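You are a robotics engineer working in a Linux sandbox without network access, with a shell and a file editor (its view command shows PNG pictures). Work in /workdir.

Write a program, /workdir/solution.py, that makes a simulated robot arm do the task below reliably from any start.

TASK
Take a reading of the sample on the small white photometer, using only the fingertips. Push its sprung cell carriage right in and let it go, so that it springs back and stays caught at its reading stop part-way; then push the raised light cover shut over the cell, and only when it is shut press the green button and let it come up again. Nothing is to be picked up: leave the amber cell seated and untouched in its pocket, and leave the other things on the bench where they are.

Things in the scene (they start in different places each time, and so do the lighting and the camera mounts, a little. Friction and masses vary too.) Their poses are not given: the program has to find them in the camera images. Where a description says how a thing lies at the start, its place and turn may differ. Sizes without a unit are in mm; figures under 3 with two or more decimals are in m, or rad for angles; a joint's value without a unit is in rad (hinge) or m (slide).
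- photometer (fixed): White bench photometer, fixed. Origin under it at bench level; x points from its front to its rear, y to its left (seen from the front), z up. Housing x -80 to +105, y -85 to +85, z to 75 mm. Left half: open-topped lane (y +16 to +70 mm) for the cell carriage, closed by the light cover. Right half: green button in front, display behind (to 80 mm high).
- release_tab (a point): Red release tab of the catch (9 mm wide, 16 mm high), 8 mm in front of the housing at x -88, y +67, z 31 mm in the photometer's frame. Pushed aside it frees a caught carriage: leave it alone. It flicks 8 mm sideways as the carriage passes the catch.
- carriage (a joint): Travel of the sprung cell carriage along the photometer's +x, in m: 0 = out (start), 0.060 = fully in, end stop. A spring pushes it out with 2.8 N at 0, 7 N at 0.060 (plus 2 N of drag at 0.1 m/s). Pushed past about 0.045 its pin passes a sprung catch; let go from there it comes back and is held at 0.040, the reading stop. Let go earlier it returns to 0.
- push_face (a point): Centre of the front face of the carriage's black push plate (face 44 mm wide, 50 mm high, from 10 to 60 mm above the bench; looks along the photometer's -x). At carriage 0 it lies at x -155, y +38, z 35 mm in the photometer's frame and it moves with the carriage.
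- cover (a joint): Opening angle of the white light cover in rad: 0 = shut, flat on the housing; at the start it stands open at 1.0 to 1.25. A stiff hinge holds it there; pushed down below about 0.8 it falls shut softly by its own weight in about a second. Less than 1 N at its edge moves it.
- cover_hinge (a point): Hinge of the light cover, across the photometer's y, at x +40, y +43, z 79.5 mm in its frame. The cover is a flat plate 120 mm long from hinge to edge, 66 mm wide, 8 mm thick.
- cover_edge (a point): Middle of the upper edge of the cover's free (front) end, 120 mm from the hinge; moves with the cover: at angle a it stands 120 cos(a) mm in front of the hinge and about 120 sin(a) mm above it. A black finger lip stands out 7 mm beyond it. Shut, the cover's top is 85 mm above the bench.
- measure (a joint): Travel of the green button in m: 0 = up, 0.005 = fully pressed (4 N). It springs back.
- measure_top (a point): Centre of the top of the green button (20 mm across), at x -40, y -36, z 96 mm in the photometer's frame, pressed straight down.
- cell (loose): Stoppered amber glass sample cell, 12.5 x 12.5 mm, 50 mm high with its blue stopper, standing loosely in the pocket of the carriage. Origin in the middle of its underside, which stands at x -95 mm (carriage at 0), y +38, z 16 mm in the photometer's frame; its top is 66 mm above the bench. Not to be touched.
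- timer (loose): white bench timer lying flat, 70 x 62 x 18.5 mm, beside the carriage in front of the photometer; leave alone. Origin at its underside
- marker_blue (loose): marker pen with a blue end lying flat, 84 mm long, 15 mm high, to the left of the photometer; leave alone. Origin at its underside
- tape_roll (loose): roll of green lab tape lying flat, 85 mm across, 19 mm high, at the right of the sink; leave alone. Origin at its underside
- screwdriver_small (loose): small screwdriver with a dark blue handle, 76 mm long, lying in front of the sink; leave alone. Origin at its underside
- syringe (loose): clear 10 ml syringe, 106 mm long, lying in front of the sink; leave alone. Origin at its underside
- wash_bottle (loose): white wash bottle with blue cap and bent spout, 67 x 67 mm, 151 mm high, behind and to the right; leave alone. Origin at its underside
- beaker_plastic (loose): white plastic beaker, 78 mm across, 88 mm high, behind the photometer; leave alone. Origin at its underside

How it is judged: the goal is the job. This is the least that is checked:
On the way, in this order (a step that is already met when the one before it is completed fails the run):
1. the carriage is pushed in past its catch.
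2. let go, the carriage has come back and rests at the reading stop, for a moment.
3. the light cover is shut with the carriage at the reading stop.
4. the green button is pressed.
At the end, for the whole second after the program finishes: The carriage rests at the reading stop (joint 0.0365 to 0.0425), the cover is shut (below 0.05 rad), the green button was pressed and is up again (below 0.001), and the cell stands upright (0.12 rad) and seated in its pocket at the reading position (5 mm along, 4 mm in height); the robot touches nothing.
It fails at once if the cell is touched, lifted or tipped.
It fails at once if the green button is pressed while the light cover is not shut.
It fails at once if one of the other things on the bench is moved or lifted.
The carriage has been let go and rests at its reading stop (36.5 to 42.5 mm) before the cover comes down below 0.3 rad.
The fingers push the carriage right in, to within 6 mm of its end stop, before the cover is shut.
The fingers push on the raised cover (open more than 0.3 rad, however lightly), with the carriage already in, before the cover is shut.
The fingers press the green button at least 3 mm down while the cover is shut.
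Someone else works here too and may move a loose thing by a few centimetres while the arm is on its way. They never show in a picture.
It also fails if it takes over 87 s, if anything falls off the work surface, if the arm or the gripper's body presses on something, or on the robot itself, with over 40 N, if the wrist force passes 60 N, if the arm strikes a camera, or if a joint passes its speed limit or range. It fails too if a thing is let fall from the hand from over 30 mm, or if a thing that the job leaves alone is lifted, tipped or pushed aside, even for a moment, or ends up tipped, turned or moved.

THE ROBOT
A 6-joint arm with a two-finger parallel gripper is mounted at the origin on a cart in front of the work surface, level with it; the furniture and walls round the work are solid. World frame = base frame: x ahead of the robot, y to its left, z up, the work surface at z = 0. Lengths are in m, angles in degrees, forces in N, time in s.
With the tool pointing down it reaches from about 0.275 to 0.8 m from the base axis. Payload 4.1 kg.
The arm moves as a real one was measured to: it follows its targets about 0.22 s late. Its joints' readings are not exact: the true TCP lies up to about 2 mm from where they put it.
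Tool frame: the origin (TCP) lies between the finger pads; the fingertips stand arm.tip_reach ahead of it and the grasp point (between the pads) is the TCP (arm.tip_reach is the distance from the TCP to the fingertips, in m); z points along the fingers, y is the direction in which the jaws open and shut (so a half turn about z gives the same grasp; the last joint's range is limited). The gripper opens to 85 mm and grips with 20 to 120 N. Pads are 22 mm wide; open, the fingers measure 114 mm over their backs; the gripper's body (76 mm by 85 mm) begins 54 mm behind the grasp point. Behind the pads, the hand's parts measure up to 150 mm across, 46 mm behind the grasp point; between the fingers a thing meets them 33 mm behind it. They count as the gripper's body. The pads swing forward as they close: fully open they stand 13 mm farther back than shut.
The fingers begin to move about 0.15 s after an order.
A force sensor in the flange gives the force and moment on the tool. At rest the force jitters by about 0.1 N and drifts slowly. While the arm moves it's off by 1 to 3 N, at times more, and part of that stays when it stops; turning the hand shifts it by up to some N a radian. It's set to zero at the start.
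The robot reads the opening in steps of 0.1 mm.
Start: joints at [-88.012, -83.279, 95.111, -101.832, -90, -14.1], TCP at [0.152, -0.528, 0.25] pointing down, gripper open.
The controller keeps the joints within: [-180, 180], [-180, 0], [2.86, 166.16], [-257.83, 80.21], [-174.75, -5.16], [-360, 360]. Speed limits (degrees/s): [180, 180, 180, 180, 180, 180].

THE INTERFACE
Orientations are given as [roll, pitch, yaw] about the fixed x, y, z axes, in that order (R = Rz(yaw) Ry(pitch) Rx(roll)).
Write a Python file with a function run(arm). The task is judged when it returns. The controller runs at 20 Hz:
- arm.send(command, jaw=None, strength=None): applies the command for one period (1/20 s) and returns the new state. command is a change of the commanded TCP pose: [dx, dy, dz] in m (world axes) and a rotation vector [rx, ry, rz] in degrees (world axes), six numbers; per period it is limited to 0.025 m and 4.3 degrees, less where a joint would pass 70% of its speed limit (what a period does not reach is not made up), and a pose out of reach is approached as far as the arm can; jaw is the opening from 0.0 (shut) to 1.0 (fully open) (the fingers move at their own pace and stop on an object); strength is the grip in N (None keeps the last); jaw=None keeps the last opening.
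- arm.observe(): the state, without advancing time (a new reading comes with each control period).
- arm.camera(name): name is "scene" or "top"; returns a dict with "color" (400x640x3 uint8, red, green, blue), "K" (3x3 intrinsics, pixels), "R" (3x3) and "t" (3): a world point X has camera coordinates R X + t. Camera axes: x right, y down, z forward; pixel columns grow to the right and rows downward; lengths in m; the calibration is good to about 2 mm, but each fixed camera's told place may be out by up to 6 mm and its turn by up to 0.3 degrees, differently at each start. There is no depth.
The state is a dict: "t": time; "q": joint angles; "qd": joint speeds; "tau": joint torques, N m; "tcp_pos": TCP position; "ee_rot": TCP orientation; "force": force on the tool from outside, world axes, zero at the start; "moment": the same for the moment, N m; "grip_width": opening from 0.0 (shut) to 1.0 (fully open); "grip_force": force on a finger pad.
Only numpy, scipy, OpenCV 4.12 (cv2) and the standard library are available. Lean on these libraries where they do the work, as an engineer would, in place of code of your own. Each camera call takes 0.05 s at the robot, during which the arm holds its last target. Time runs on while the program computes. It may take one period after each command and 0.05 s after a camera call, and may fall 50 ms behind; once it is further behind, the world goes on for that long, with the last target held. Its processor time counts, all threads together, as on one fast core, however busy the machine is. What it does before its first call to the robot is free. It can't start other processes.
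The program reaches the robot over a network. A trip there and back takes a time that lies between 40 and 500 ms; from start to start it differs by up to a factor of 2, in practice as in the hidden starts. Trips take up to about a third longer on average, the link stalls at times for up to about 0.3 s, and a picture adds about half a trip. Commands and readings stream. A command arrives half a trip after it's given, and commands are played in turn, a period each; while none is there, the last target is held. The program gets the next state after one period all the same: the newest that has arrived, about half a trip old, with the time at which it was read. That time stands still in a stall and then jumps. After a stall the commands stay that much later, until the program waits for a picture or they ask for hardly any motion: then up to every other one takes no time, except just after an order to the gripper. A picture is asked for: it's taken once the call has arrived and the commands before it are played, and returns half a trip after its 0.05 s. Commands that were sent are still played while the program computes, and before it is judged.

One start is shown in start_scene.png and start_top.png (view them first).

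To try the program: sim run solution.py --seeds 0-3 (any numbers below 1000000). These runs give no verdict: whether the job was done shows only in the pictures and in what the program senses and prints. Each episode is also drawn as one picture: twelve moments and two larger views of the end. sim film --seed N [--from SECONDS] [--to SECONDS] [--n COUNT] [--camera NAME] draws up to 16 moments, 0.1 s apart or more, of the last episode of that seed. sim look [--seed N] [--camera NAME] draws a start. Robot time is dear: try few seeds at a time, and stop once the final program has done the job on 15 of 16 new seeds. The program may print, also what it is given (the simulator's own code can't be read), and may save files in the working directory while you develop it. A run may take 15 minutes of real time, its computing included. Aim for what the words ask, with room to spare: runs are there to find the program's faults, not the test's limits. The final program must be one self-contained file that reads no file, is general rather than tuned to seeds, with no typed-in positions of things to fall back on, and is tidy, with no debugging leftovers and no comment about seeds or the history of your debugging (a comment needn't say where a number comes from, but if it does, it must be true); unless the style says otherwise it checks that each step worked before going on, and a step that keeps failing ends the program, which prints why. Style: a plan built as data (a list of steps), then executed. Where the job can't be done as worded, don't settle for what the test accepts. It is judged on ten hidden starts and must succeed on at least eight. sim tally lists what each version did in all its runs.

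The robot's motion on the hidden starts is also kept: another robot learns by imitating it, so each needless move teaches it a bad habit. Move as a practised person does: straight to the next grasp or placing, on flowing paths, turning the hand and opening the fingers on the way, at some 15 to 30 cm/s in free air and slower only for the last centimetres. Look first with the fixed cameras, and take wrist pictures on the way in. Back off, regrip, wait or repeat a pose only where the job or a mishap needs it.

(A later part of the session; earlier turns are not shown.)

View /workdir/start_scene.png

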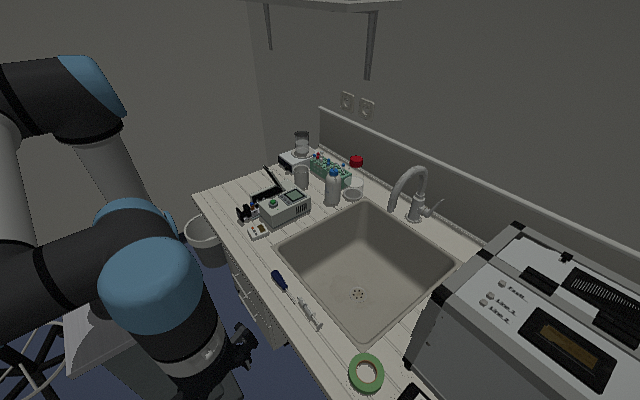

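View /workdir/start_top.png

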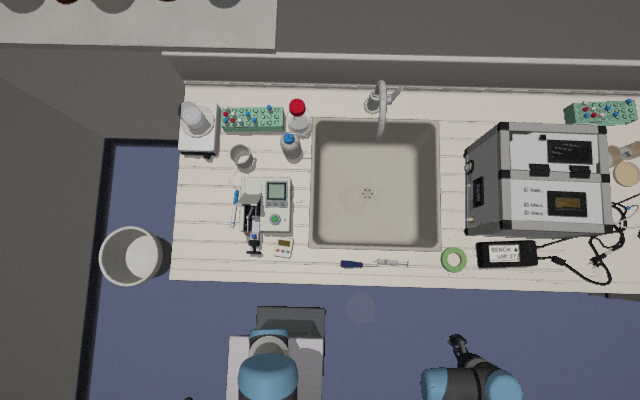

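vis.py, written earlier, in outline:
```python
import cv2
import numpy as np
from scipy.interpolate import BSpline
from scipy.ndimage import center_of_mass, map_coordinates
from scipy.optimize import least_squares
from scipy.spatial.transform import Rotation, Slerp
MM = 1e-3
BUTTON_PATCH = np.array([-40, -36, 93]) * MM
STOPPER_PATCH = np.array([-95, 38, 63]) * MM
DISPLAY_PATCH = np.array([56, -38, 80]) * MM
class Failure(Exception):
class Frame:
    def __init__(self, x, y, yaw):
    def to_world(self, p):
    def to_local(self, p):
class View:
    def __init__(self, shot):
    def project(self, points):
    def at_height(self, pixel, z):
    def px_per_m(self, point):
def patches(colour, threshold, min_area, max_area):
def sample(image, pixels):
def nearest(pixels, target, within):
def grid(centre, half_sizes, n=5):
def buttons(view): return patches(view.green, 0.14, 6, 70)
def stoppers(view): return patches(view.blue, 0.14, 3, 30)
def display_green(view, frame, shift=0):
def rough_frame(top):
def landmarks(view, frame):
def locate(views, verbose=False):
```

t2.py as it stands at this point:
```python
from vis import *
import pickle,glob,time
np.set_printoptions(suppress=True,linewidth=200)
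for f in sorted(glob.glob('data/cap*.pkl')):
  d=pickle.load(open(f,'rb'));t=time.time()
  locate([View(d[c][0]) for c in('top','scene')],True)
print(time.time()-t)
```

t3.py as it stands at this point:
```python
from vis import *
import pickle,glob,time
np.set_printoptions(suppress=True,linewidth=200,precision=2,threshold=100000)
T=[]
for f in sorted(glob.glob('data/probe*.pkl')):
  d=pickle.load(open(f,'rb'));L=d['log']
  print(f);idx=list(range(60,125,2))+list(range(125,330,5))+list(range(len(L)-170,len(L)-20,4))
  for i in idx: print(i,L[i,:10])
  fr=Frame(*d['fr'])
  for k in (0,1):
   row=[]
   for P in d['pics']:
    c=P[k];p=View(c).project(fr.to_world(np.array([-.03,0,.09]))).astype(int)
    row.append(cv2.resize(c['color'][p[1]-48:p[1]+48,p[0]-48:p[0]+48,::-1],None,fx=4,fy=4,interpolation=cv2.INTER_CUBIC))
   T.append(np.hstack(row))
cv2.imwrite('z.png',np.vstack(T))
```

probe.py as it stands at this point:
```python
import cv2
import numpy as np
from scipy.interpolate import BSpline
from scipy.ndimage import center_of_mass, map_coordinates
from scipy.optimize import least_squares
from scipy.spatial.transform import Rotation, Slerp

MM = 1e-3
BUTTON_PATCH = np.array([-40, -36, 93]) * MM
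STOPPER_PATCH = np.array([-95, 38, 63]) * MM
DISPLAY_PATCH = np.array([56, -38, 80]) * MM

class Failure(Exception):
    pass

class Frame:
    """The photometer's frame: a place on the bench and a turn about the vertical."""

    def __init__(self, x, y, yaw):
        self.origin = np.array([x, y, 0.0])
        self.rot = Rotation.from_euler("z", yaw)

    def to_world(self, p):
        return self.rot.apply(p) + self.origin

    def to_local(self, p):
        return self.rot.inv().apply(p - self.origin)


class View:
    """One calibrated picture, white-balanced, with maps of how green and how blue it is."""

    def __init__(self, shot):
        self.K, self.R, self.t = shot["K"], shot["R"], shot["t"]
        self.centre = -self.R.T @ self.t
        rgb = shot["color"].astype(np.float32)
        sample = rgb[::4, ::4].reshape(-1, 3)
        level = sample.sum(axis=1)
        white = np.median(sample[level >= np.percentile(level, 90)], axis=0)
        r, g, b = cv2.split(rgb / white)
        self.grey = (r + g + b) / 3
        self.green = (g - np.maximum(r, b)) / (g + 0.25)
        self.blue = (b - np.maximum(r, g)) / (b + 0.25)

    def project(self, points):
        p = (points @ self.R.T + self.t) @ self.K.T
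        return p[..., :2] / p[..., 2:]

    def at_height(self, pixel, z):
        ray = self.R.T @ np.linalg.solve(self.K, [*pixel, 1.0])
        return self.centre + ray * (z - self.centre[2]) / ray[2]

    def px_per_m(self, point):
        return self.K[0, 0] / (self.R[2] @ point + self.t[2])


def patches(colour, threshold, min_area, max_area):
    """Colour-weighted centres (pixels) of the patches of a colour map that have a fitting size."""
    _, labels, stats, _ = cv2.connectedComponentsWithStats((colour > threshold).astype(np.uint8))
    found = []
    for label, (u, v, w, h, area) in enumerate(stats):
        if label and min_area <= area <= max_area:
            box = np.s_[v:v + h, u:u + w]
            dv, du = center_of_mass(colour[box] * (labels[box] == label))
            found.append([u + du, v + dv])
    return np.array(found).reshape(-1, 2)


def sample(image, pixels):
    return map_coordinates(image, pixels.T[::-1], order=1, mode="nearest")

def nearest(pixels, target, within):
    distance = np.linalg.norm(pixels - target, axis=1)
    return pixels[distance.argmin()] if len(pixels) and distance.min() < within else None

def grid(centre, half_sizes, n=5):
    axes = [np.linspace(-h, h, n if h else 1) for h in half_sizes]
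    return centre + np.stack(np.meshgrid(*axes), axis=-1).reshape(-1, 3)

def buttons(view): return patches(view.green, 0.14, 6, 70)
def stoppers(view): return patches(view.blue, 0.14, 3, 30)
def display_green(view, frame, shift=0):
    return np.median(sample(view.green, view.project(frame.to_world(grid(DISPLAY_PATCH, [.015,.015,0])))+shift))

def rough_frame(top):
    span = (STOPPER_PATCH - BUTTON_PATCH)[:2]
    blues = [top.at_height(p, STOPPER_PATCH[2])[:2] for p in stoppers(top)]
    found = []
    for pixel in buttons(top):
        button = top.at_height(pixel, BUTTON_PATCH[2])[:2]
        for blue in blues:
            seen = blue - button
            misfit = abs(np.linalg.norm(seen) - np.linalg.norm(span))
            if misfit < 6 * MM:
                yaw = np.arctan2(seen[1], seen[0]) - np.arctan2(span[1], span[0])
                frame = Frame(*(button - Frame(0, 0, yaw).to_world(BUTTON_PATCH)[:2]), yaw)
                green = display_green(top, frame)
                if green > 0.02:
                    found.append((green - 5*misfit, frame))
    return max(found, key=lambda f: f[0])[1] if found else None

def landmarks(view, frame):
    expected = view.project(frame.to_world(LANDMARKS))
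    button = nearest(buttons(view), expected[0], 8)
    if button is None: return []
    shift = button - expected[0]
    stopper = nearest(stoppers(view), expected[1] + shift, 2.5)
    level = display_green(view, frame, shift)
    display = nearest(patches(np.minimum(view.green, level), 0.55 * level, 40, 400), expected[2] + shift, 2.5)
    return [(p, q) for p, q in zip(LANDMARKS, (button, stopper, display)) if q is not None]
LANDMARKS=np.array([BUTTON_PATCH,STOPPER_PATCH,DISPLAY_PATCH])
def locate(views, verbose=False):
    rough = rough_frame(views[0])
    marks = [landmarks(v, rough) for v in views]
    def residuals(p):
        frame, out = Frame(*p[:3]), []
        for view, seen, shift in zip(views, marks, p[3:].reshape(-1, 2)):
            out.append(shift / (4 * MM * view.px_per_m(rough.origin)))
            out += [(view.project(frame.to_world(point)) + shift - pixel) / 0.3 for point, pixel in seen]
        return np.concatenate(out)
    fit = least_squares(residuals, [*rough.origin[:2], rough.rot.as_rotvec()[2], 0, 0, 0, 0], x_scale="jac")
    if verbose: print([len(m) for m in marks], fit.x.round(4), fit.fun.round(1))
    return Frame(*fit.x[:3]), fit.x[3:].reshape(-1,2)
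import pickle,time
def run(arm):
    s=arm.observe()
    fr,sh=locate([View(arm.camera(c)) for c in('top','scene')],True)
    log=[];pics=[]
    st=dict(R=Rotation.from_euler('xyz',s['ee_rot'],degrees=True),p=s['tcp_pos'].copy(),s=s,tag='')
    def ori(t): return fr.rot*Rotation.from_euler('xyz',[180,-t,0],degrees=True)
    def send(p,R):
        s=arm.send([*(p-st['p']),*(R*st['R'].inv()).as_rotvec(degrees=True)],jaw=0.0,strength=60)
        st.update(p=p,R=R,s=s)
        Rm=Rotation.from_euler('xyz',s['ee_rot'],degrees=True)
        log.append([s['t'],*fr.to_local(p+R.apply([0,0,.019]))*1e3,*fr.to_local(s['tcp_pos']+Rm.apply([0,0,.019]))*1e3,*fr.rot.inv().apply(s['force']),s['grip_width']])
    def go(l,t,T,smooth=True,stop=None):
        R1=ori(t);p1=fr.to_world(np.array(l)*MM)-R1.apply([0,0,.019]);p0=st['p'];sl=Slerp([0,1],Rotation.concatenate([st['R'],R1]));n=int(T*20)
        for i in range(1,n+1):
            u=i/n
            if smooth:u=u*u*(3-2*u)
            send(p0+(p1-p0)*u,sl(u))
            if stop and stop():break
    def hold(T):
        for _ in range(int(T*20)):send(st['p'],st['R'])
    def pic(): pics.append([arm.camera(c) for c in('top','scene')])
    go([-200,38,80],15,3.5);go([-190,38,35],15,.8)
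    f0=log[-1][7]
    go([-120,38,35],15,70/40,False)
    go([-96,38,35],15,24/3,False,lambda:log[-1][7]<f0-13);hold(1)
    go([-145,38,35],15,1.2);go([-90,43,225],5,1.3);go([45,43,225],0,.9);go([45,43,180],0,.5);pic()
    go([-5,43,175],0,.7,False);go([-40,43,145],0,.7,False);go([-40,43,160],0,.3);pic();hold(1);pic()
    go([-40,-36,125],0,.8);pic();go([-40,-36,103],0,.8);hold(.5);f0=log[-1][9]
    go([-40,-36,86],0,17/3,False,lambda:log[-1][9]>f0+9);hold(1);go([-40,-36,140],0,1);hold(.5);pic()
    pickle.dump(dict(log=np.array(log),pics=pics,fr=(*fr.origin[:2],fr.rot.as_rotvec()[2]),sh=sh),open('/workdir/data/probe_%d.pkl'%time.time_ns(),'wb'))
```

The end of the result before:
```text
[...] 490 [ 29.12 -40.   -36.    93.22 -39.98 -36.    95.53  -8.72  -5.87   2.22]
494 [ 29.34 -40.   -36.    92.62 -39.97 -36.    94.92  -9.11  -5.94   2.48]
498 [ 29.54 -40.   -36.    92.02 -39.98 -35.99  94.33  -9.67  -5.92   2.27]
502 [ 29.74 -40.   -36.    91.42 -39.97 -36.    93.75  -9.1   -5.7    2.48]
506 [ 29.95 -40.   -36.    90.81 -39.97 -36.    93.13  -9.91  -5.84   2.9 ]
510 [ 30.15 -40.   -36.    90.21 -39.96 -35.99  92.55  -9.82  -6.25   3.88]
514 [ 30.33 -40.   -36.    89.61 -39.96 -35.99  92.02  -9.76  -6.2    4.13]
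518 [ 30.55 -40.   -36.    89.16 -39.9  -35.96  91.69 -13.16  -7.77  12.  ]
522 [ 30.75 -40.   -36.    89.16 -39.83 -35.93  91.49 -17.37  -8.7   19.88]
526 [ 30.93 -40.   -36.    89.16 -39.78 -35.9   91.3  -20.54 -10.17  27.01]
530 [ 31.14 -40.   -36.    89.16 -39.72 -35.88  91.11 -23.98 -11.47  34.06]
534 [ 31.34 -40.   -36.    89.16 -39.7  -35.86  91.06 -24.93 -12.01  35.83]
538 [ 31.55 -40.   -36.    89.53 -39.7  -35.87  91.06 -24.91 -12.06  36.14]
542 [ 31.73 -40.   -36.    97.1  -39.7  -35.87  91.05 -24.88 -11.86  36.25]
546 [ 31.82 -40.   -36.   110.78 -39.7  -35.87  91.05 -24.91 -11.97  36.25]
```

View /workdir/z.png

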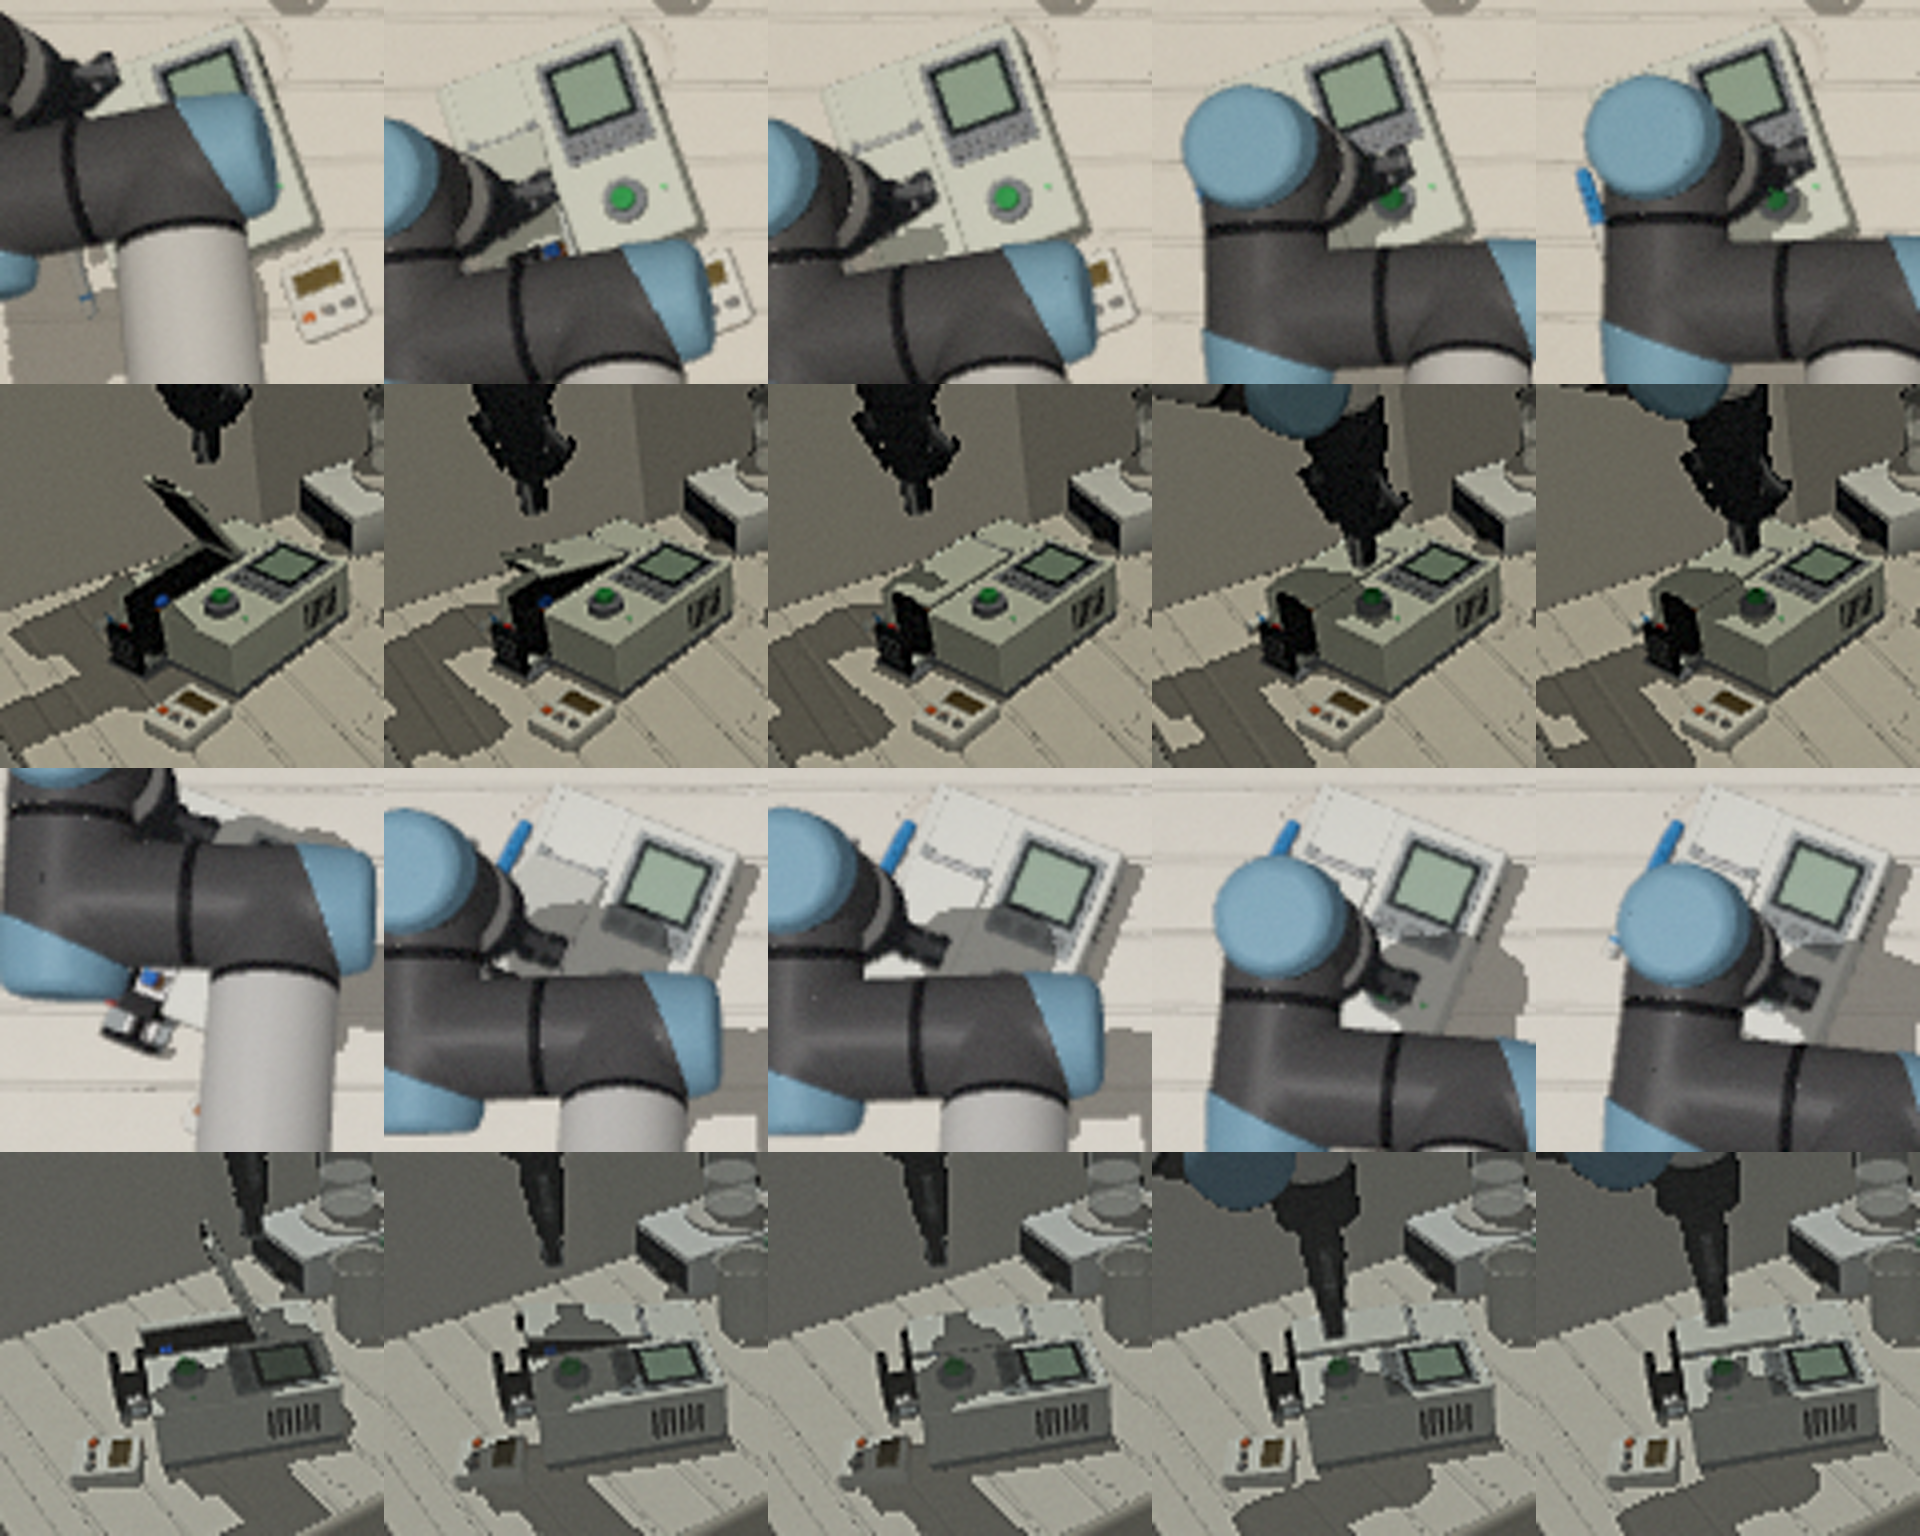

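```bash
cd /workdir; cat > t4.py <<'E'
from vis import *
import pickle,glob
np.set_printoptions(suppress=True,linewidth=200,precision=2)
def rep(v,fr,sh):
    g=lambda c,h:np.median(sample(v.grey,v.project(fr.to_world(grid(np.array(c)*MM,np.array(h)*MM)))+sh))
    print('rows',np.array([g([-58,y,85],[12,0,0]) for y in (-6,0,6,12,18,24,30,36)]),'side %.2f top %.2f'%(g([-30,-85,45],[30,0,15]),g([-45,-68,75],[20,8,0])),'plate',np.array([g([-152+t,38,35],[0,14,16]) for t in (0,20,40)]))
for f in sorted(glob.glob('data/cap*.pkl')):
  d=pickle.load(open(f,'rb'));V=[View(d[c][0]) for c in('top','scene')];fr,sh=locate(V);rep(V[1],fr,sh[1])
for f in sorted(glob.glob('data/probe*.pkl')):
  d=pickle.load(open(f,'rb'));print()
  for P in d['pics']:rep(View(P[1]),Frame(*d['fr']),d['sh'][1])
  print(d['log'][102:113][:,[4,7]].T)
E
python3 t4.py
```

```text
rows [1.03 0.83 0.21 0.02 0.06 0.05 0.04 0.04] side 0.60 top 0.97 plate [0.12 0.07 0.06]
rows [1.07 0.61 0.29 0.2  0.22 0.22 0.22 0.2 ] side 0.59 top 1.04 plate [0.2  0.22 0.36]
rows [1.08 0.83 0.52 0.16 0.04 0.04 0.05 0.04] side 0.47 top 1.02 plate [0.13 0.07 0.06]
rows [1.   0.53 0.18 0.03 0.02 0.03 0.03 0.01] side 0.56 top 1.08 plate [0.05 0.12 0.23]
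rows [1.09 0.66 0.32 0.14 0.16 0.16 0.15 0.13] side 0.56 top 1.03 plate [0.11 0.14 0.13]
rows [1.03 0.59 0.26 0.18 0.2  0.2  0.2  0.18] side 0.55 top 1.03 plate [0.17 0.22 0.32]
rows [1.12 0.71 0.19 0.04 0.03 0.03 0.03 0.01] side 0.51 top 1.05 plate [0.06 0.08 0.02]
rows [0.99 0.63 0.25 0.15 0.16 0.17 0.17 0.15] side 0.50 top 1.06 plate [0.17 0.19 0.15]
rows [1.11 0.74 0.36 0.28 0.28 0.28 0.27 0.26] side 0.76 top 1.06 plate [0.28 0.3  0.26]
rows [1.02 0.74 0.19 0.09 0.02 0.03 0.04 0.02] side 0.42 top 0.98 plate [0.09 0.06 0.04]
rows [1.05 0.84 0.31 0.26 0.2  0.19 0.2  0.19] side 0.51 top 1.01 plate [0.23 0.21 0.2 ]
rows [0.99 0.65 0.27 0.06 0.04 0.05 0.02 0.01] side 0.65 top 0.94 plate [0.05 0.06 0.18]

rows [1.03 0.83 0.23 0.02 0.06 0.04 0.03 0.06] side 0.60 top 0.97 plate [0.56 0.53 0.11]
rows [1.02 0.84 0.24 0.03 0.05 0.06 0.03 0.04] side 0.60 top 0.98 plate [1.02 0.59 0.12]
rows [1.01 0.71 0.64 0.99 1.02 0.74 0.53 0.52] side 0.60 top 0.98 plate [1.02 0.59 0.13]
rows [0.54 0.49 0.53 0.54 0.53 0.54 0.53 0.53] side 0.60 top 0.97 plate [0.55 0.52 0.11]
rows [0.54 0.49 0.51 0.54 0.53 0.53 0.53 0.53] side 0.60 top 0.97 plate [0.56 0.52 0.13]
[[-173.29 -171.3  -169.3  -167.98 -165.31 -163.47 -161.49 -159.5  -157.84 -155.52 -153.52]
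 [   2.74    2.87    3.03    2.62    2.54   -2.85   -1.     -0.78   -1.15   -1.76   -1.9 ]]

rows [1.08 0.61 0.37 0.24 0.21 0.21 0.2  0.19] side 0.58 top 0.58 plate [1.   1.01 0.19]
rows [0.6  0.42 0.25 0.22 0.19 0.25 0.44 0.59] side 0.58 top 0.57 plate [1.01 1.   0.18]
rows [0.89 0.48 0.57 0.69 0.81 0.88 1.03 1.03] side 0.58 top 0.58 plate [1.   1.   0.18]
rows [0.9  0.57 0.58 0.93 1.04 1.04 1.03 1.03] side 0.58 top 0.57 plate [1.   1.   0.18]
rows [0.91 0.58 0.58 0.9  1.05 1.04 1.03 1.03] side 0.59 top 0.58 plate [1.01 1.   0.18]
[[-175.6  -173.62 -171.96 -170.31 -167.64 -165.98 -163.86 -162.22 -160.89 -158.25 -155.93]
 [  -7.14   -7.43   -8.33   -7.7    -8.04   -7.92  -11.71  -12.5   -12.61  -12.09  -13.27]]
```

```bash
cd /workdir; cat > solution.py <<'E'
"""Take a reading on the bench photometer with the tips of the shut fingers.

The photometer is found in both fixed cameras by its green button, its display and the cell's
blue stopper. The job is then the list PLAN: each step has its moves, a check, and a way back
for another try. Places are those of the middle of the fingertips, in mm in the photometer's frame.
"""
from dataclasses import dataclass
from typing import Callable

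import cv2
import numpy as np
from scipy.interpolate import BSpline
from scipy.ndimage import center_of_mass, map_coordinates
from scipy.optimize import least_squares
from scipy.spatial.transform import Rotation, Slerp

# The photometer, in mm in its own frame.
PLATE_X, PLATE_Y, PLATE_Z = -155.0, 38.0, 35.0      # push face with the carriage out
READING_STOP, END_STOP = 40.0, 60.0                 # carriage travel
SPRING_RATE = 0.07                                  # N/mm
COVER_Y = 43.0
BUTTON_X, BUTTON_Y, BUTTON_TOP, BUTTON_TRAVEL = -40.0, -36.0, 96.0, 5.0
BUTTON_PATCH = np.array([BUTTON_X, BUTTON_Y, 93.0])  # middles of the coloured landmarks
STOPPER_PATCH = np.array([-95.0, 38.0, 63.0])
DISPLAY_PATCH = np.array([56.0, -38.0, 80.0])
LANDMARKS = np.array([BUTTON_PATCH, STOPPER_PATCH, DISPLAY_PATCH])

# The hand and its motion: mm, s, N, degrees.
PERIOD = 0.05
GRIP = 40.0
ACCELERATION = 600.0
FREE_SPEED, PUSH_SPEED, RELEASE_SPEED, COVER_SPEED = 270.0, 35.0, 60.0, 100.0
PUSH_TILT = 15.0        # the hand leans back, so that only the fingertips meet the plate
TOUCH_X = PLATE_X - 11.0 * np.cos(np.radians(PUSH_TILT))    # half a pad before the plate
SIGHT_ERROR = 12.0      # the most that the cameras are taken to be out
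FEEL_LEAD = 1.0         # near a hard stop, how far the target may lead the last reading
TRIES = 3


class Failure(Exception):
    """The job cannot go on; the message says why."""


class Frame:
    """The photometer's frame: local points are in mm, world points in m."""

    def __init__(self, x, y, yaw):
        self.origin = np.array([x, y, 0.0])
        self.rot = Rotation.from_euler("z", yaw)

    def to_world(self, points):
        return self.rot.apply(np.asarray(points) / 1000) + self.origin

    def to_local(self, points):
        return self.rot.inv().apply(points - self.origin) * 1000


# ---------------------------------------------------------------- seeing

class View:
    """One calibrated picture, white-balanced, as maps of brightness, greenness and blueness."""

    def __init__(self, shot):
        self.K, self.R, self.t = shot["K"], shot["R"], shot["t"]
        rgb = shot["color"].astype(np.float32)
        pixels = rgb[::4, ::4].reshape(-1, 3)
        level = pixels.sum(axis=1)
        white = np.median(pixels[level >= np.percentile(level, 90)], axis=0)
        r, g, b = cv2.split(rgb / white)
        self.grey = (r + g + b) / 3
        self.green = (g - np.maximum(r, b)) / (g + 0.25)
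        self.blue = (b - np.maximum(r, g)) / (b + 0.25)

    def project(self, points):
        p = (points @ self.R.T + self.t) @ self.K.T
        return p[..., :2] / p[..., 2:]

    def on_level(self, pixel, height):
        """World x, y of what is seen at a pixel, given its height in mm."""
        centre = -self.R.T @ self.t
        ray = self.R.T @ np.linalg.solve(self.K, [*pixel, 1.0])
        return (centre + ray * (height / 1000 - centre[2]) / ray[2])[:2]

    def sample(self, image, frame, shift, centre, half_sizes):
        """Values of one of the maps over a box in the photometer's frame."""
        axes = [np.linspace(-h, h, 5 if h else 1) for h in half_sizes]
        points = np.stack(np.meshgrid(*axes), axis=-1).reshape(-1, 3) + centre
        pixels = self.project(frame.to_world(points)) + shift
        return map_coordinates(image, pixels.T[::-1], order=1, mode="nearest")

    def buttons(self):
        return patches(self.green, 0.14, 6, 70)

    def stoppers(self):
        return patches(self.blue, 0.14, 3, 30)

    def display_green(self, frame, shift):
        return np.median(self.sample(self.green, frame, shift, DISPLAY_PATCH, (15, 15, 0)))


def patches(colour, threshold, min_area, max_area):
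    """Weighted centres, in pixels, of the patches of a colour map that have a fitting size."""
    _, labels, stats, _ = cv2.connectedComponentsWithStats((colour > threshold).astype(np.uint8))
    fitting = (stats[:, cv2.CC_STAT_AREA] >= min_area) & (stats[:, cv2.CC_STAT_AREA] <= max_area)
    centres = []
    for label in np.flatnonzero(fitting):
        u, v, width, height, _ = stats[label]
        box = np.s_[v:v + height, u:u + width]
        dv, du = center_of_mass(colour[box] * (labels[box] == label))
        centres.append([u + du, v + dv])
    return np.reshape(centres, (-1, 2))


def nearest(pixels, target, within):
    distance = np.linalg.norm(pixels - target, axis=1)
    return pixels[distance.argmin()] if len(pixels) and distance.min() < within else None


def rough_frame(view):
    """The best pair of a green and a blue patch that also puts the display on pale green."""
    span = (STOPPER_PATCH - BUTTON_PATCH)[:2]
    stoppers = [view.on_level(pixel, STOPPER_PATCH[2]) for pixel in view.stoppers()]
    best, best_score = None, 0.0
    for pixel in view.buttons():
        button = view.on_level(pixel, BUTTON_PATCH[2])
        for stopper in stoppers:
            seen = (stopper - button) * 1000
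            misfit = abs(np.linalg.norm(seen) - np.linalg.norm(span))
            if misfit > 6:
                continue
            yaw = np.arctan2(seen[1], seen[0]) - np.arctan2(span[1], span[0])
            frame = Frame(*(button - Frame(0, 0, yaw).to_world(BUTTON_PATCH)[:2]), yaw)
            score = (view.display_green(frame, 0) - 0.015) / (2 + misfit)
            if score > best_score:
                best, best_score = frame, score
    return best


def find_landmarks(view, frame):
    """(point, pixel) for each landmark that shows near where a rough frame puts it."""
    expected = view.project(frame.to_world(LANDMARKS))
    button = nearest(view.buttons(), expected[0], 8)
    if button is None:
        return []
    shift = button - expected[0]
    stopper = nearest(view.stoppers(), expected[1] + shift, 2.5)
    level = max(view.display_green(frame, shift), 0.02)
    displays = patches(np.minimum(view.green, level), 0.55 * level, 40, 400)
    display = nearest(displays, expected[2] + shift, 2.5)
    return [mark for mark in zip(LANDMARKS, (button, stopper, display)) if mark[1] is not None]


def locate(top, scene):
    """Fit the frame to both views, each of which may be shifted by its calibration error.

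    Returns the frame and the scene view's shift in pixels, or None if there is no good fit.
    """
    rough = rough_frame(top) or rough_frame(scene)
    if rough is None:
        return None
    views = (top, scene)
    marks = [find_landmarks(view, rough) for view in views]
    if not all(marks) or max(map(len, marks)) < 2:
        return None
    camera_sigma, pixel_sigma = 0.004, 0.3

    def residuals(p):
        frame, out = Frame(*p[:3]), []
        for view, seen, shift in zip(views, marks, p[3:].reshape(2, 2)):
            depth = view.R[2] @ rough.origin + view.t[2]
            out.append(shift * depth / view.K[0, 0] / camera_sigma)
            out += [(view.project(frame.to_world(point)) + shift - pixel) / pixel_sigma
                    for point, pixel in seen]
        return np.concatenate(out)

    guess = [*rough.origin[:2], rough.rot.as_rotvec()[2], 0, 0, 0, 0]
    fit = least_squares(residuals, guess, x_scale="jac", loss="soft_l1", f_scale=2)
    if np.sqrt(np.mean(fit.fun ** 2)) > 2.5:
        return None
    return Frame(*fit.x[:3]), fit.x[5:]


class Eyes:
    """Finds the photometer, then watches its black parts through the scene camera."""

    def __init__(self, arm):
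        self.arm = arm
        for _ in range(TRIES):
            top = View(arm.camera("top"))
            self.look()
            found = locate(top, self.view)
            if found:
                break
        else:
            raise Failure("the photometer was not found in the pictures")
        self.frame, self.shift = found
        self.dark = max(self.lane(), np.percentile(self.plate(0), 25)) + 0.13

    def look(self):
        self.view = View(self.arm.camera("scene"))

    def grey(self, centre, half_sizes):
        return self.view.sample(self.view.grey, self.frame, self.shift, centre, half_sizes)

    def plate(self, travel):
        """Brightness over the place of the push plate at a given travel."""
        return self.grey((PLATE_X + 3 + travel, PLATE_Y, PLATE_Z), (0, 14, 16))

    def lane(self):
        """Darkest strip over the front of the shut cover's place; any gap shows the black lane."""
        return min(np.median(self.grey((-58, y, 85), (12, 0, 0))) for y in (18, 24, 30))

    def carriage_caught(self):
        return (all(np.median(self.plate(travel)) > self.dark for travel in (0, 15))
                and np.percentile(self.plate(READING_STOP), 25) < self.dark)

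    def cover_shut(self):
        return self.lane() > self.dark


# ---------------------------------------------------------------- moving

class Hand:
    """Streams targets for the shut fingertips and reads their place and load, all locally."""

    def __init__(self, arm, frame):
        self.arm, self.frame = arm, frame
        self.read(arm.observe())
        self.target, self.target_rot, self.speed = self.tip, self.rot, 0.0

    def read(self, state):
        to_local = self.frame.rot.inv()
        self.rot = to_local * Rotation.from_euler("xyz", state["ee_rot"], degrees=True)
        self.tip = self.frame.to_local(state["tcp_pos"]) + self.reach(self.rot)
        self.force = to_local.apply(state["force"])
        self.time = state["t"]

    def reach(self, rot):
        return rot.apply([0, 0, self.arm.tip_reach * 1000])

    def send(self, target, rot):
        shift = (target - self.reach(rot)) - (self.target - self.reach(self.target_rot))
        turn = (rot * self.target_rot.inv()).as_rotvec(degrees=True)
        command = [*self.frame.rot.apply(shift / 1000), *self.frame.rot.apply(turn)]
        self.speed = np.linalg.norm(target - self.target) / PERIOD
        self.target, self.target_rot = target, rot
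        self.read(self.arm.send(command, jaw=0.0, strength=GRIP))

    def advance(self, direction, limit, speed):
        """One period along a direction, easing in to the coordinate `limit` on it."""
        left = max(limit - self.target @ direction, 0.0)
        step = min(left, speed * PERIOD, (self.speed + ACCELERATION * PERIOD) * PERIOD,
                   0.4 * left + 0.1)
        self.send(self.target + step * direction, self.target_rot)

    def follow(self, points, tilt, speed, end_speed):
        """Move along a smooth curve that rounds the corners of `points` and ends on the last."""
        control = np.vstack([self.target, points])
        degree = min(2, len(control) - 1)
        knots = np.pad(np.linspace(0, 1, len(control) - degree + 1), degree, mode="edge")
        path = BSpline(knots, control, degree)(np.linspace(0, 1, 300))
        steps = np.linalg.norm(np.diff(path, axis=0), axis=1) + 1e-9
        along = np.append(0, np.cumsum(steps))
        bend = np.gradient(np.gradient(path, along, axis=0), along, axis=0)
        cap = np.minimum(speed ** 2, ACCELERATION / (np.linalg.norm(bend, axis=1) + 1e-9))
        cap[0], cap[-1] = self.speed ** 2, end_speed ** 2
        speeds = np.sqrt((cap + 2 * ACCELERATION * abs(along[:, None] - along)).min(axis=1))
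        times = np.append(0, np.cumsum(2 * steps / (speeds[1:] + speeds[:-1])))
        ticks = np.linspace(0, times[-1], max(1, round(times[-1] / PERIOD)) + 1)[1:]
        end_rot = Rotation.from_euler("xyz", [180, -tilt, 0], degrees=True)
        turn = Slerp([0, along[-1]], Rotation.concatenate([self.target_rot, end_rot]))
        for s in np.interp(ticks, times, along):
            self.send(np.array([np.interp(s, along, axis) for axis in path.T]), turn(s))
        self.speed = end_speed


class Job:
    """What the steps share: the eyes, the hand and what the fingers have felt."""

    def __init__(self, arm):
        self.eyes = Eyes(arm)
        self.hand = Hand(arm, self.eyes.frame)
        self.x_error = 0.0      # where the photometer was felt, less where it was seen
        self.carriage_in = False
        self.button_down = False


@dataclass(frozen=True)
class Glide:
    """A move through free air, or against a load too light to matter."""
    points: list
    tilt: float = 0.0
    speed: float = FREE_SPEED
    end_speed: float = 0.0

    def __call__(self, job):
        points = np.add(self.points, [job.x_error, 0, 0])
        job.hand.follow(points, self.tilt, self.speed, self.end_speed)


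def first_touch(readings):
    """Bounds on the x at which the spring's preload set in, from (x, load) readings, or None."""
    x, load = np.reshape([r for r in readings if abs(r[0] - TOUCH_X) < 22], (-1, 2)).T
    fits = []
    for i in range(3, len(x) - 3):
        free, loaded = load[:i], load[i:] - SPRING_RATE * (x[i:] - x[i])
        misfit = free.var() * len(free) + loaded.var() * len(loaded)
        fits.append((misfit, loaded.mean() - free.mean(), x[i - 1], x[i]))
    if not fits:
        return None
    least, rise, early, late = min(fits)
    if rise < 2.0 or late < TOUCH_X - SIGHT_ERROR or early > TOUCH_X + SIGHT_ERROR:
        return None
    plausible = [fit for fit in fits if fit[0] < least + 4.0]
    return plausible[0][2], plausible[-1][3]


def push_carriage(job):
    """Push the carriage right in.

    The end stop is hard and the readings come late, so the stop's place is reckoned from the
    first touch on the plate. Where that leaves doubt, the fingers feel their way on to the stop.
    """
    hand, forward = job.hand, np.array([1.0, 0.0, 0.0])
    readings, touch = [], None
    job.carriage_in = False
    deadline = hand.time + 20
    while hand.time < deadline:
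        x, load = hand.tip[0], -hand.force[0]
        if hand.tip[2] < PLATE_Z + 15 and (not readings or x > readings[-1][0]):
            readings.append((x, load))
            if TOUCH_X < x < TOUCH_X + 25:
                touch = first_touch(readings)
        early, late = touch or (TOUCH_X - SIGHT_ERROR, TOUCH_X + SIGHT_ERROR)
        blocked = len(readings) > 5 and load - np.median([r[1] for r in readings[:5]]) > 16
        if blocked or x > late + END_STOP - 3.5:
            job.carriage_in = x > early + END_STOP - 4
            if job.carriage_in:
                job.x_error = (x - END_STOP if blocked else (early + late) / 2) - TOUCH_X
            return
        hand.advance(forward, max(early + END_STOP - 1, x + FEEL_LEAD), PUSH_SPEED)


def press_button(job):
    """Come down on the button and feel for the end of its travel."""
    hand, down = job.hand, np.array([0.0, 0.0, -1.0])
    bottom = BUTTON_TOP - BUTTON_TRAVEL
    free_loads = [hand.force[2]]
    job.button_down = False
    deadline = hand.time + 12
    while hand.time < deadline and hand.tip[2] > bottom - 4:
        z, load = hand.tip[2], hand.force[2]
        if z > BUTTON_TOP + 4:
            free_loads.append(load)
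        if load - np.median(free_loads) > 8:
            job.button_down = abs(z - bottom) < 3.5
            return
        speed = np.interp(hand.target[2], [BUTTON_TOP + 4, BUTTON_TOP + 25], [30, 120])
        hand.advance(down, -min(bottom + 1.8, z - FEEL_LEAD), speed)


# ---------------------------------------------------------------- checking

def carriage_was_in(job):
    return job.carriage_in


def carriage_is_caught(job):
    job.eyes.look()
    return job.eyes.carriage_caught()


def cover_is_shut(job):
    """Watch while the cover falls."""
    for _ in range(6):
        job.eyes.look()
        if job.eyes.cover_shut():
            return True
        for _ in range(4):
            job.hand.send(job.hand.target, job.hand.target_rot)
    return False


def button_was_down(job):
    return job.button_down


def all_is_at_rest(job):
    job.eyes.look()
    job.hand.send(job.hand.target, job.hand.target_rot)
    clear = job.hand.tip[2] > BUTTON_TOP + 5
    return clear and job.eyes.carriage_caught() and job.eyes.cover_shut()


# ---------------------------------------------------------------- the plan

@dataclass(frozen=True)
class Step:
    name: str
    moves: list
    check: Callable
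    complaint: str
    way_back: tuple = ()    # moves that come before another try
    steps_back: int = 0     # how many earlier steps that try repeats


BEFORE_PLATE = (TOUCH_X - 22, PLATE_Y, PLATE_Z)
BEHIND_COVER = (36, COVER_Y, 182)
OVER_BUTTON = (BUTTON_X, BUTTON_Y, 138)
OVER_COVER = [(-105, COVER_Y, 160), (-30, COVER_Y, 228), (40, COVER_Y, 228)]

PLAN = [
    Step("push the carriage right in",
         [Glide([(TOUCH_X - 42, PLATE_Y, 70), (TOUCH_X - 38, PLATE_Y, PLATE_Z), BEFORE_PLATE],
                PUSH_TILT, end_speed=PUSH_SPEED),
          push_carriage],
         carriage_was_in, "the carriage did not reach the end of its travel",
         way_back=(Glide([BEFORE_PLATE], PUSH_TILT, RELEASE_SPEED),)),
    Step("let the carriage go",
         [Glide([(TOUCH_X + READING_STOP - 4, PLATE_Y, PLATE_Z)], PUSH_TILT,
                RELEASE_SPEED, end_speed=RELEASE_SPEED),
          Glide([(TOUCH_X + READING_STOP - 22, PLATE_Y, PLATE_Z), *OVER_COVER, BEHIND_COVER])],
         carriage_is_caught, "the carriage is not seen at its reading stop",
         way_back=(Glide([*OVER_COVER[::-1], (TOUCH_X - 30, PLATE_Y, 120)], PUSH_TILT),),
         steps_back=1),
    Step("push the cover shut",
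         [Glide([(0, COVER_Y, 178), (-38, COVER_Y, 143), (BUTTON_X, 5, 142), OVER_BUTTON],
                speed=COVER_SPEED)],
         cover_is_shut, "the cover is not seen to be shut",
         way_back=(Glide([(BUTTON_X, BUTTON_Y, 225), OVER_COVER[-1], BEHIND_COVER]),)),
    Step("press the button",
         [press_button],
         button_was_down, "the end of the button's travel was not felt where it should be",
         way_back=(Glide([OVER_BUTTON]),)),
    Step("let the button up",
         [Glide([OVER_BUTTON], speed=150)],
         all_is_at_rest, "the fingers are not clear, or the carriage or the cover has moved"),
]


def execute(plan, job):
    failures = [0] * len(plan)
    index = 0
    while index < len(plan):
        step = plan[index]
        for move in step.moves:
            move(job)
        if step.check(job):
            index += 1
            continue
        print(f"{step.name}: {step.complaint}")
        failures[index] += 1
        for move in step.way_back:
            move(job)
        if failures[index] == TRIES:
            raise Failure(f"could not {step.name} in {TRIES} tries: {step.complaint}")
        index -= step.steps_back


def run(arm):
    try:
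        execute(PLAN, Job(arm))
    except Failure as failure:
        print(f"Stopped: {failure}")
    else:
        print("Reading taken.")
E
cat > mk.py <<'E'
# builds dev.py = solution + logging
import sys
s=open('solution.py').read()
s+='''
import pickle,time
_run=run
LOG=[];PICS=[];NOTES=[]
_send=Hand.send
def _s(self,t,r):
    _send(self,t,r);LOG.append([self.time,*t,*self.tip,*self.force])
Hand.send=_s
_look=Eyes.look
def _l(self):
    shot=self.arm.camera("scene");self.view=View(shot);PICS.append(shot)
    if hasattr(self,'dark'): print('t %.1f dark %.2f lane %.2f plate'%(LOG[-1][0],self.dark,self.lane()),np.round([np.median(self.plate(0)),np.median(self.plate(15)),np.percentile(self.plate(40),25)],2))
Eyes.look=_l
_ft=first_touch
def first_touch(r):
    o=_ft(r);NOTES.append(o);return o
_ex=execute
def execute(plan,job):
    try:_ex(plan,job)
    finally:
        L=np.array(LOG);low=L[L[:,6]<45];low=low[low[:,4]>-180];b=L[(L[:,4]>-60)&(L[:,5]<0)&(L[:,5]>-60)]
        f=job.eyes.frame
        print('pose',f.origin[:2].round(3),np.degrees(f.rot.as_rotvec()[2]).round(),'touch',np.round(np.array(NOTES[-1] or np.nan)-TOUCH_X,1),'xerr %.1f travel %.1f load %.1f'%(job.x_error,low[:,4].max()-TOUCH_X-job.x_error,np.ptp(low[:,7])),'button z %.1f load %.1f'%((b[:,6].min(),np.ptp(b[:,9])) if len(b) else (0,0)))
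        pickle.dump(dict(log=L,pics=PICS,fr=(*f.origin[:2],f.rot.as_rotvec()[2]),sh=job.eyes.shift,xe=job.x_error),open('/workdir/data/run_%d.pkl'%time.time_ns(),'wb'))
'''
if len(sys.argv)>1: s+=open(sys.argv[1]).read()
open('dev.py','w').write(s)
E
cat > t5.py <<'E'
from solution import *
import pickle,glob,time
np.set_printoptions(suppress=True,linewidth=200,precision=3)
for f in sorted(glob.glob('data/cap*.pkl')):
  d=pickle.load(open(f,'rb'))
  class A:
    def camera(s,n):return d[n][0]
  e=Eyes(A());print(e.frame.origin,e.shift,e.dark,e.carriage_caught(),e.cover_shut())
class Arm:
    tip_reach=.019
    def observe(s):return dict(t=0,tcp_pos=np.array([.152,-.528,.25]),ee_rot=[180,0,-73.9],force=np.zeros(3))
    def send(s,c,**k):C.append(c);return s.observe()
C=[];h=Hand(Arm(),e.frame);P=[];o=h.send
def sd(t,r):P.append(t);o(t,r)
h.send=sd
class J:hand=h;x_error=0
for st in PLAN[:3]:
  for m in st.moves:
    P.clear()
    if isinstance(m,Glide):
      t=time.time();m(J);Q=np.array(P);print(st.name,len(P)*.05,time.time()-t);print(np.c_[Q[1:],np.linalg.norm(np.diff(Q,axis=0),axis=1)*20][::2].round())
    else:h.target=np.array([TOUCH_X+59,38,35.]);h.speed=0
print(np.abs(C).max(0))
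E
python3 t5.py
```

```text
[0.583 0.188 0.   ] [1.029 0.345] 0.2109325 False False
[0.595 0.1   0.   ] [-0.527 -0.367] 0.34708366 False False
[0.598 0.056 0.   ] [-0.407  0.138] 0.20632076 False False
[0.595 0.201 0.   ] [-0.992  0.123] 0.1550711 False False
[0.588 0.11  0.   ] [-0.186 -0.83 ] 0.27855724 False False
[0.593 0.088 0.   ] [-0.083 -0.012] 0.32823282 False False
[0.621 0.102 0.   ] [-0.052  0.128] 0.18315668 False False
[0.596 0.118 0.   ] [-0.33   0.309] 0.29224145 False False
[0.647 0.053 0.   ] [ 0.203 -0.769] 0.4031706 False False
[0.559 0.149 0.   ] [-1.385 -0.235] 0.17989378 False False
[0.587 0.137 0.   ] [ 0.359 -0.153] 0.33143282 False False
[0.598 0.188 0.   ] [0.225 0.459] 0.16606757 False False
push the carriage right in 4.05 0.017762184143066406
[[-164. -822.  230.   60.]
 [-164. -816.  229.   64.]
 [-165. -801.  226.  162.]
 [-166. -780.  222.  226.]
 [-167. -754.  217.  269.]
 [-169. -728.  212.  271.]
 [-170. -701.  207.  271.]
 [-172. -675.  202.  271.]
 [-173. -648.  197.  271.]
 [-174. -621.  192.  271.]
 [-176. -595.  187.  271.]
 [-177. -568.  182.  271.]
 [-178. -542.  177.  271.]
 [-180. -515.  172.  271.]
 [-181. -489.  167.  271.]
 [-182. -462.  162.  271.]
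 [-184. -436.  157.  271.]
 [-185. -409.  152.  271.]
 [-186. -382.  147.  271.]
 [-187. -356.  141.  271.]
 [-189. -329.  136.  271.]
 [-190. -303.  131.  271.]
 [-191. -276.  126.  271.]
 [-193. -250.  120.  271.]
 [-194. -223.  115.  271.]
 [-195. -197.  110.  271.]
 [-197. -170.  104.  271.]
 [-198. -144.   99.  271.]
 [-199. -117.   93.  271.]
 [-200.  -91.   87.  271.]
 [-202.  -64.   82.  271.]
 [-203.  -38.   75.  271.]
 [-204.  -12.   69.  266.]
 [-205.   10.   64.  209.]
 [-205.   25.   59.  148.]
 [-206.   35.   55.   88.]
 [-206.   38.   52.   32.]
 [-204.   38.   46.   82.]
 [-198.   38.   38.   93.]
 [-190.   38.   35.   80.]]
let the carriage go 0.45 0.0056302547454833984
[[-109.   38.   35.   42.]
 [-115.   38.   35.   58.]
 [-121.   38.   35.   58.]
 [-127.   38.   35.   58.]]
let the carriage go 1.8 0.007334709167480469
[[-135.   38.   38.   62.]
 [-138.   38.   46.  108.]
 [-136.   39.   62.  168.]
 [-131.   40.   82.  228.]
 [-123.   41.  107.  270.]
 [-112.   42.  132.  270.]
 [ -99.   42.  156.  270.]
 [ -83.   43.  178.  270.]
 [ -64.   43.  197.  270.]
 [ -43.   43.  213.  270.]
 [ -20.   43.  224.  244.]
 [   1.   43.  228.  203.]
 [  17.   43.  226.  145.]
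 [  28.   43.  220.  120.]
 [  34.   43.  209.  140.]
 [  36.   43.  194.  135.]
 [  36.   43.  185.   75.]
 [  36.   43.  182.   19.]]
push the cover shut 1.75 0.007420539855957031
[[ 33.  43. 182.  45.]
 [ 25.  43. 180.  98.]
 [ 15.  43. 178.  99.]
 [  5.  43. 175.  99.]
 [ -4.  43. 171.  99.]
 [-12.  43. 166.  99.]
 [-20.  43. 160.  99.]
 [-27.  42. 153.  99.]
 [-34.  38. 147.  99.]
 [-38.  30. 143.  98.]
 [-39.  20. 142.  99.]
 [-40.  10. 142.  99.]
 [-40.   0. 141.  99.]
 [-40. -10. 140.  99.]
 [-40. -20. 140.  99.]
 [-40. -29. 139.  98.]
 [-40. -35. 138.  44.]]
[0.011 0.013 0.013 0.218 0.576 0.783]
```

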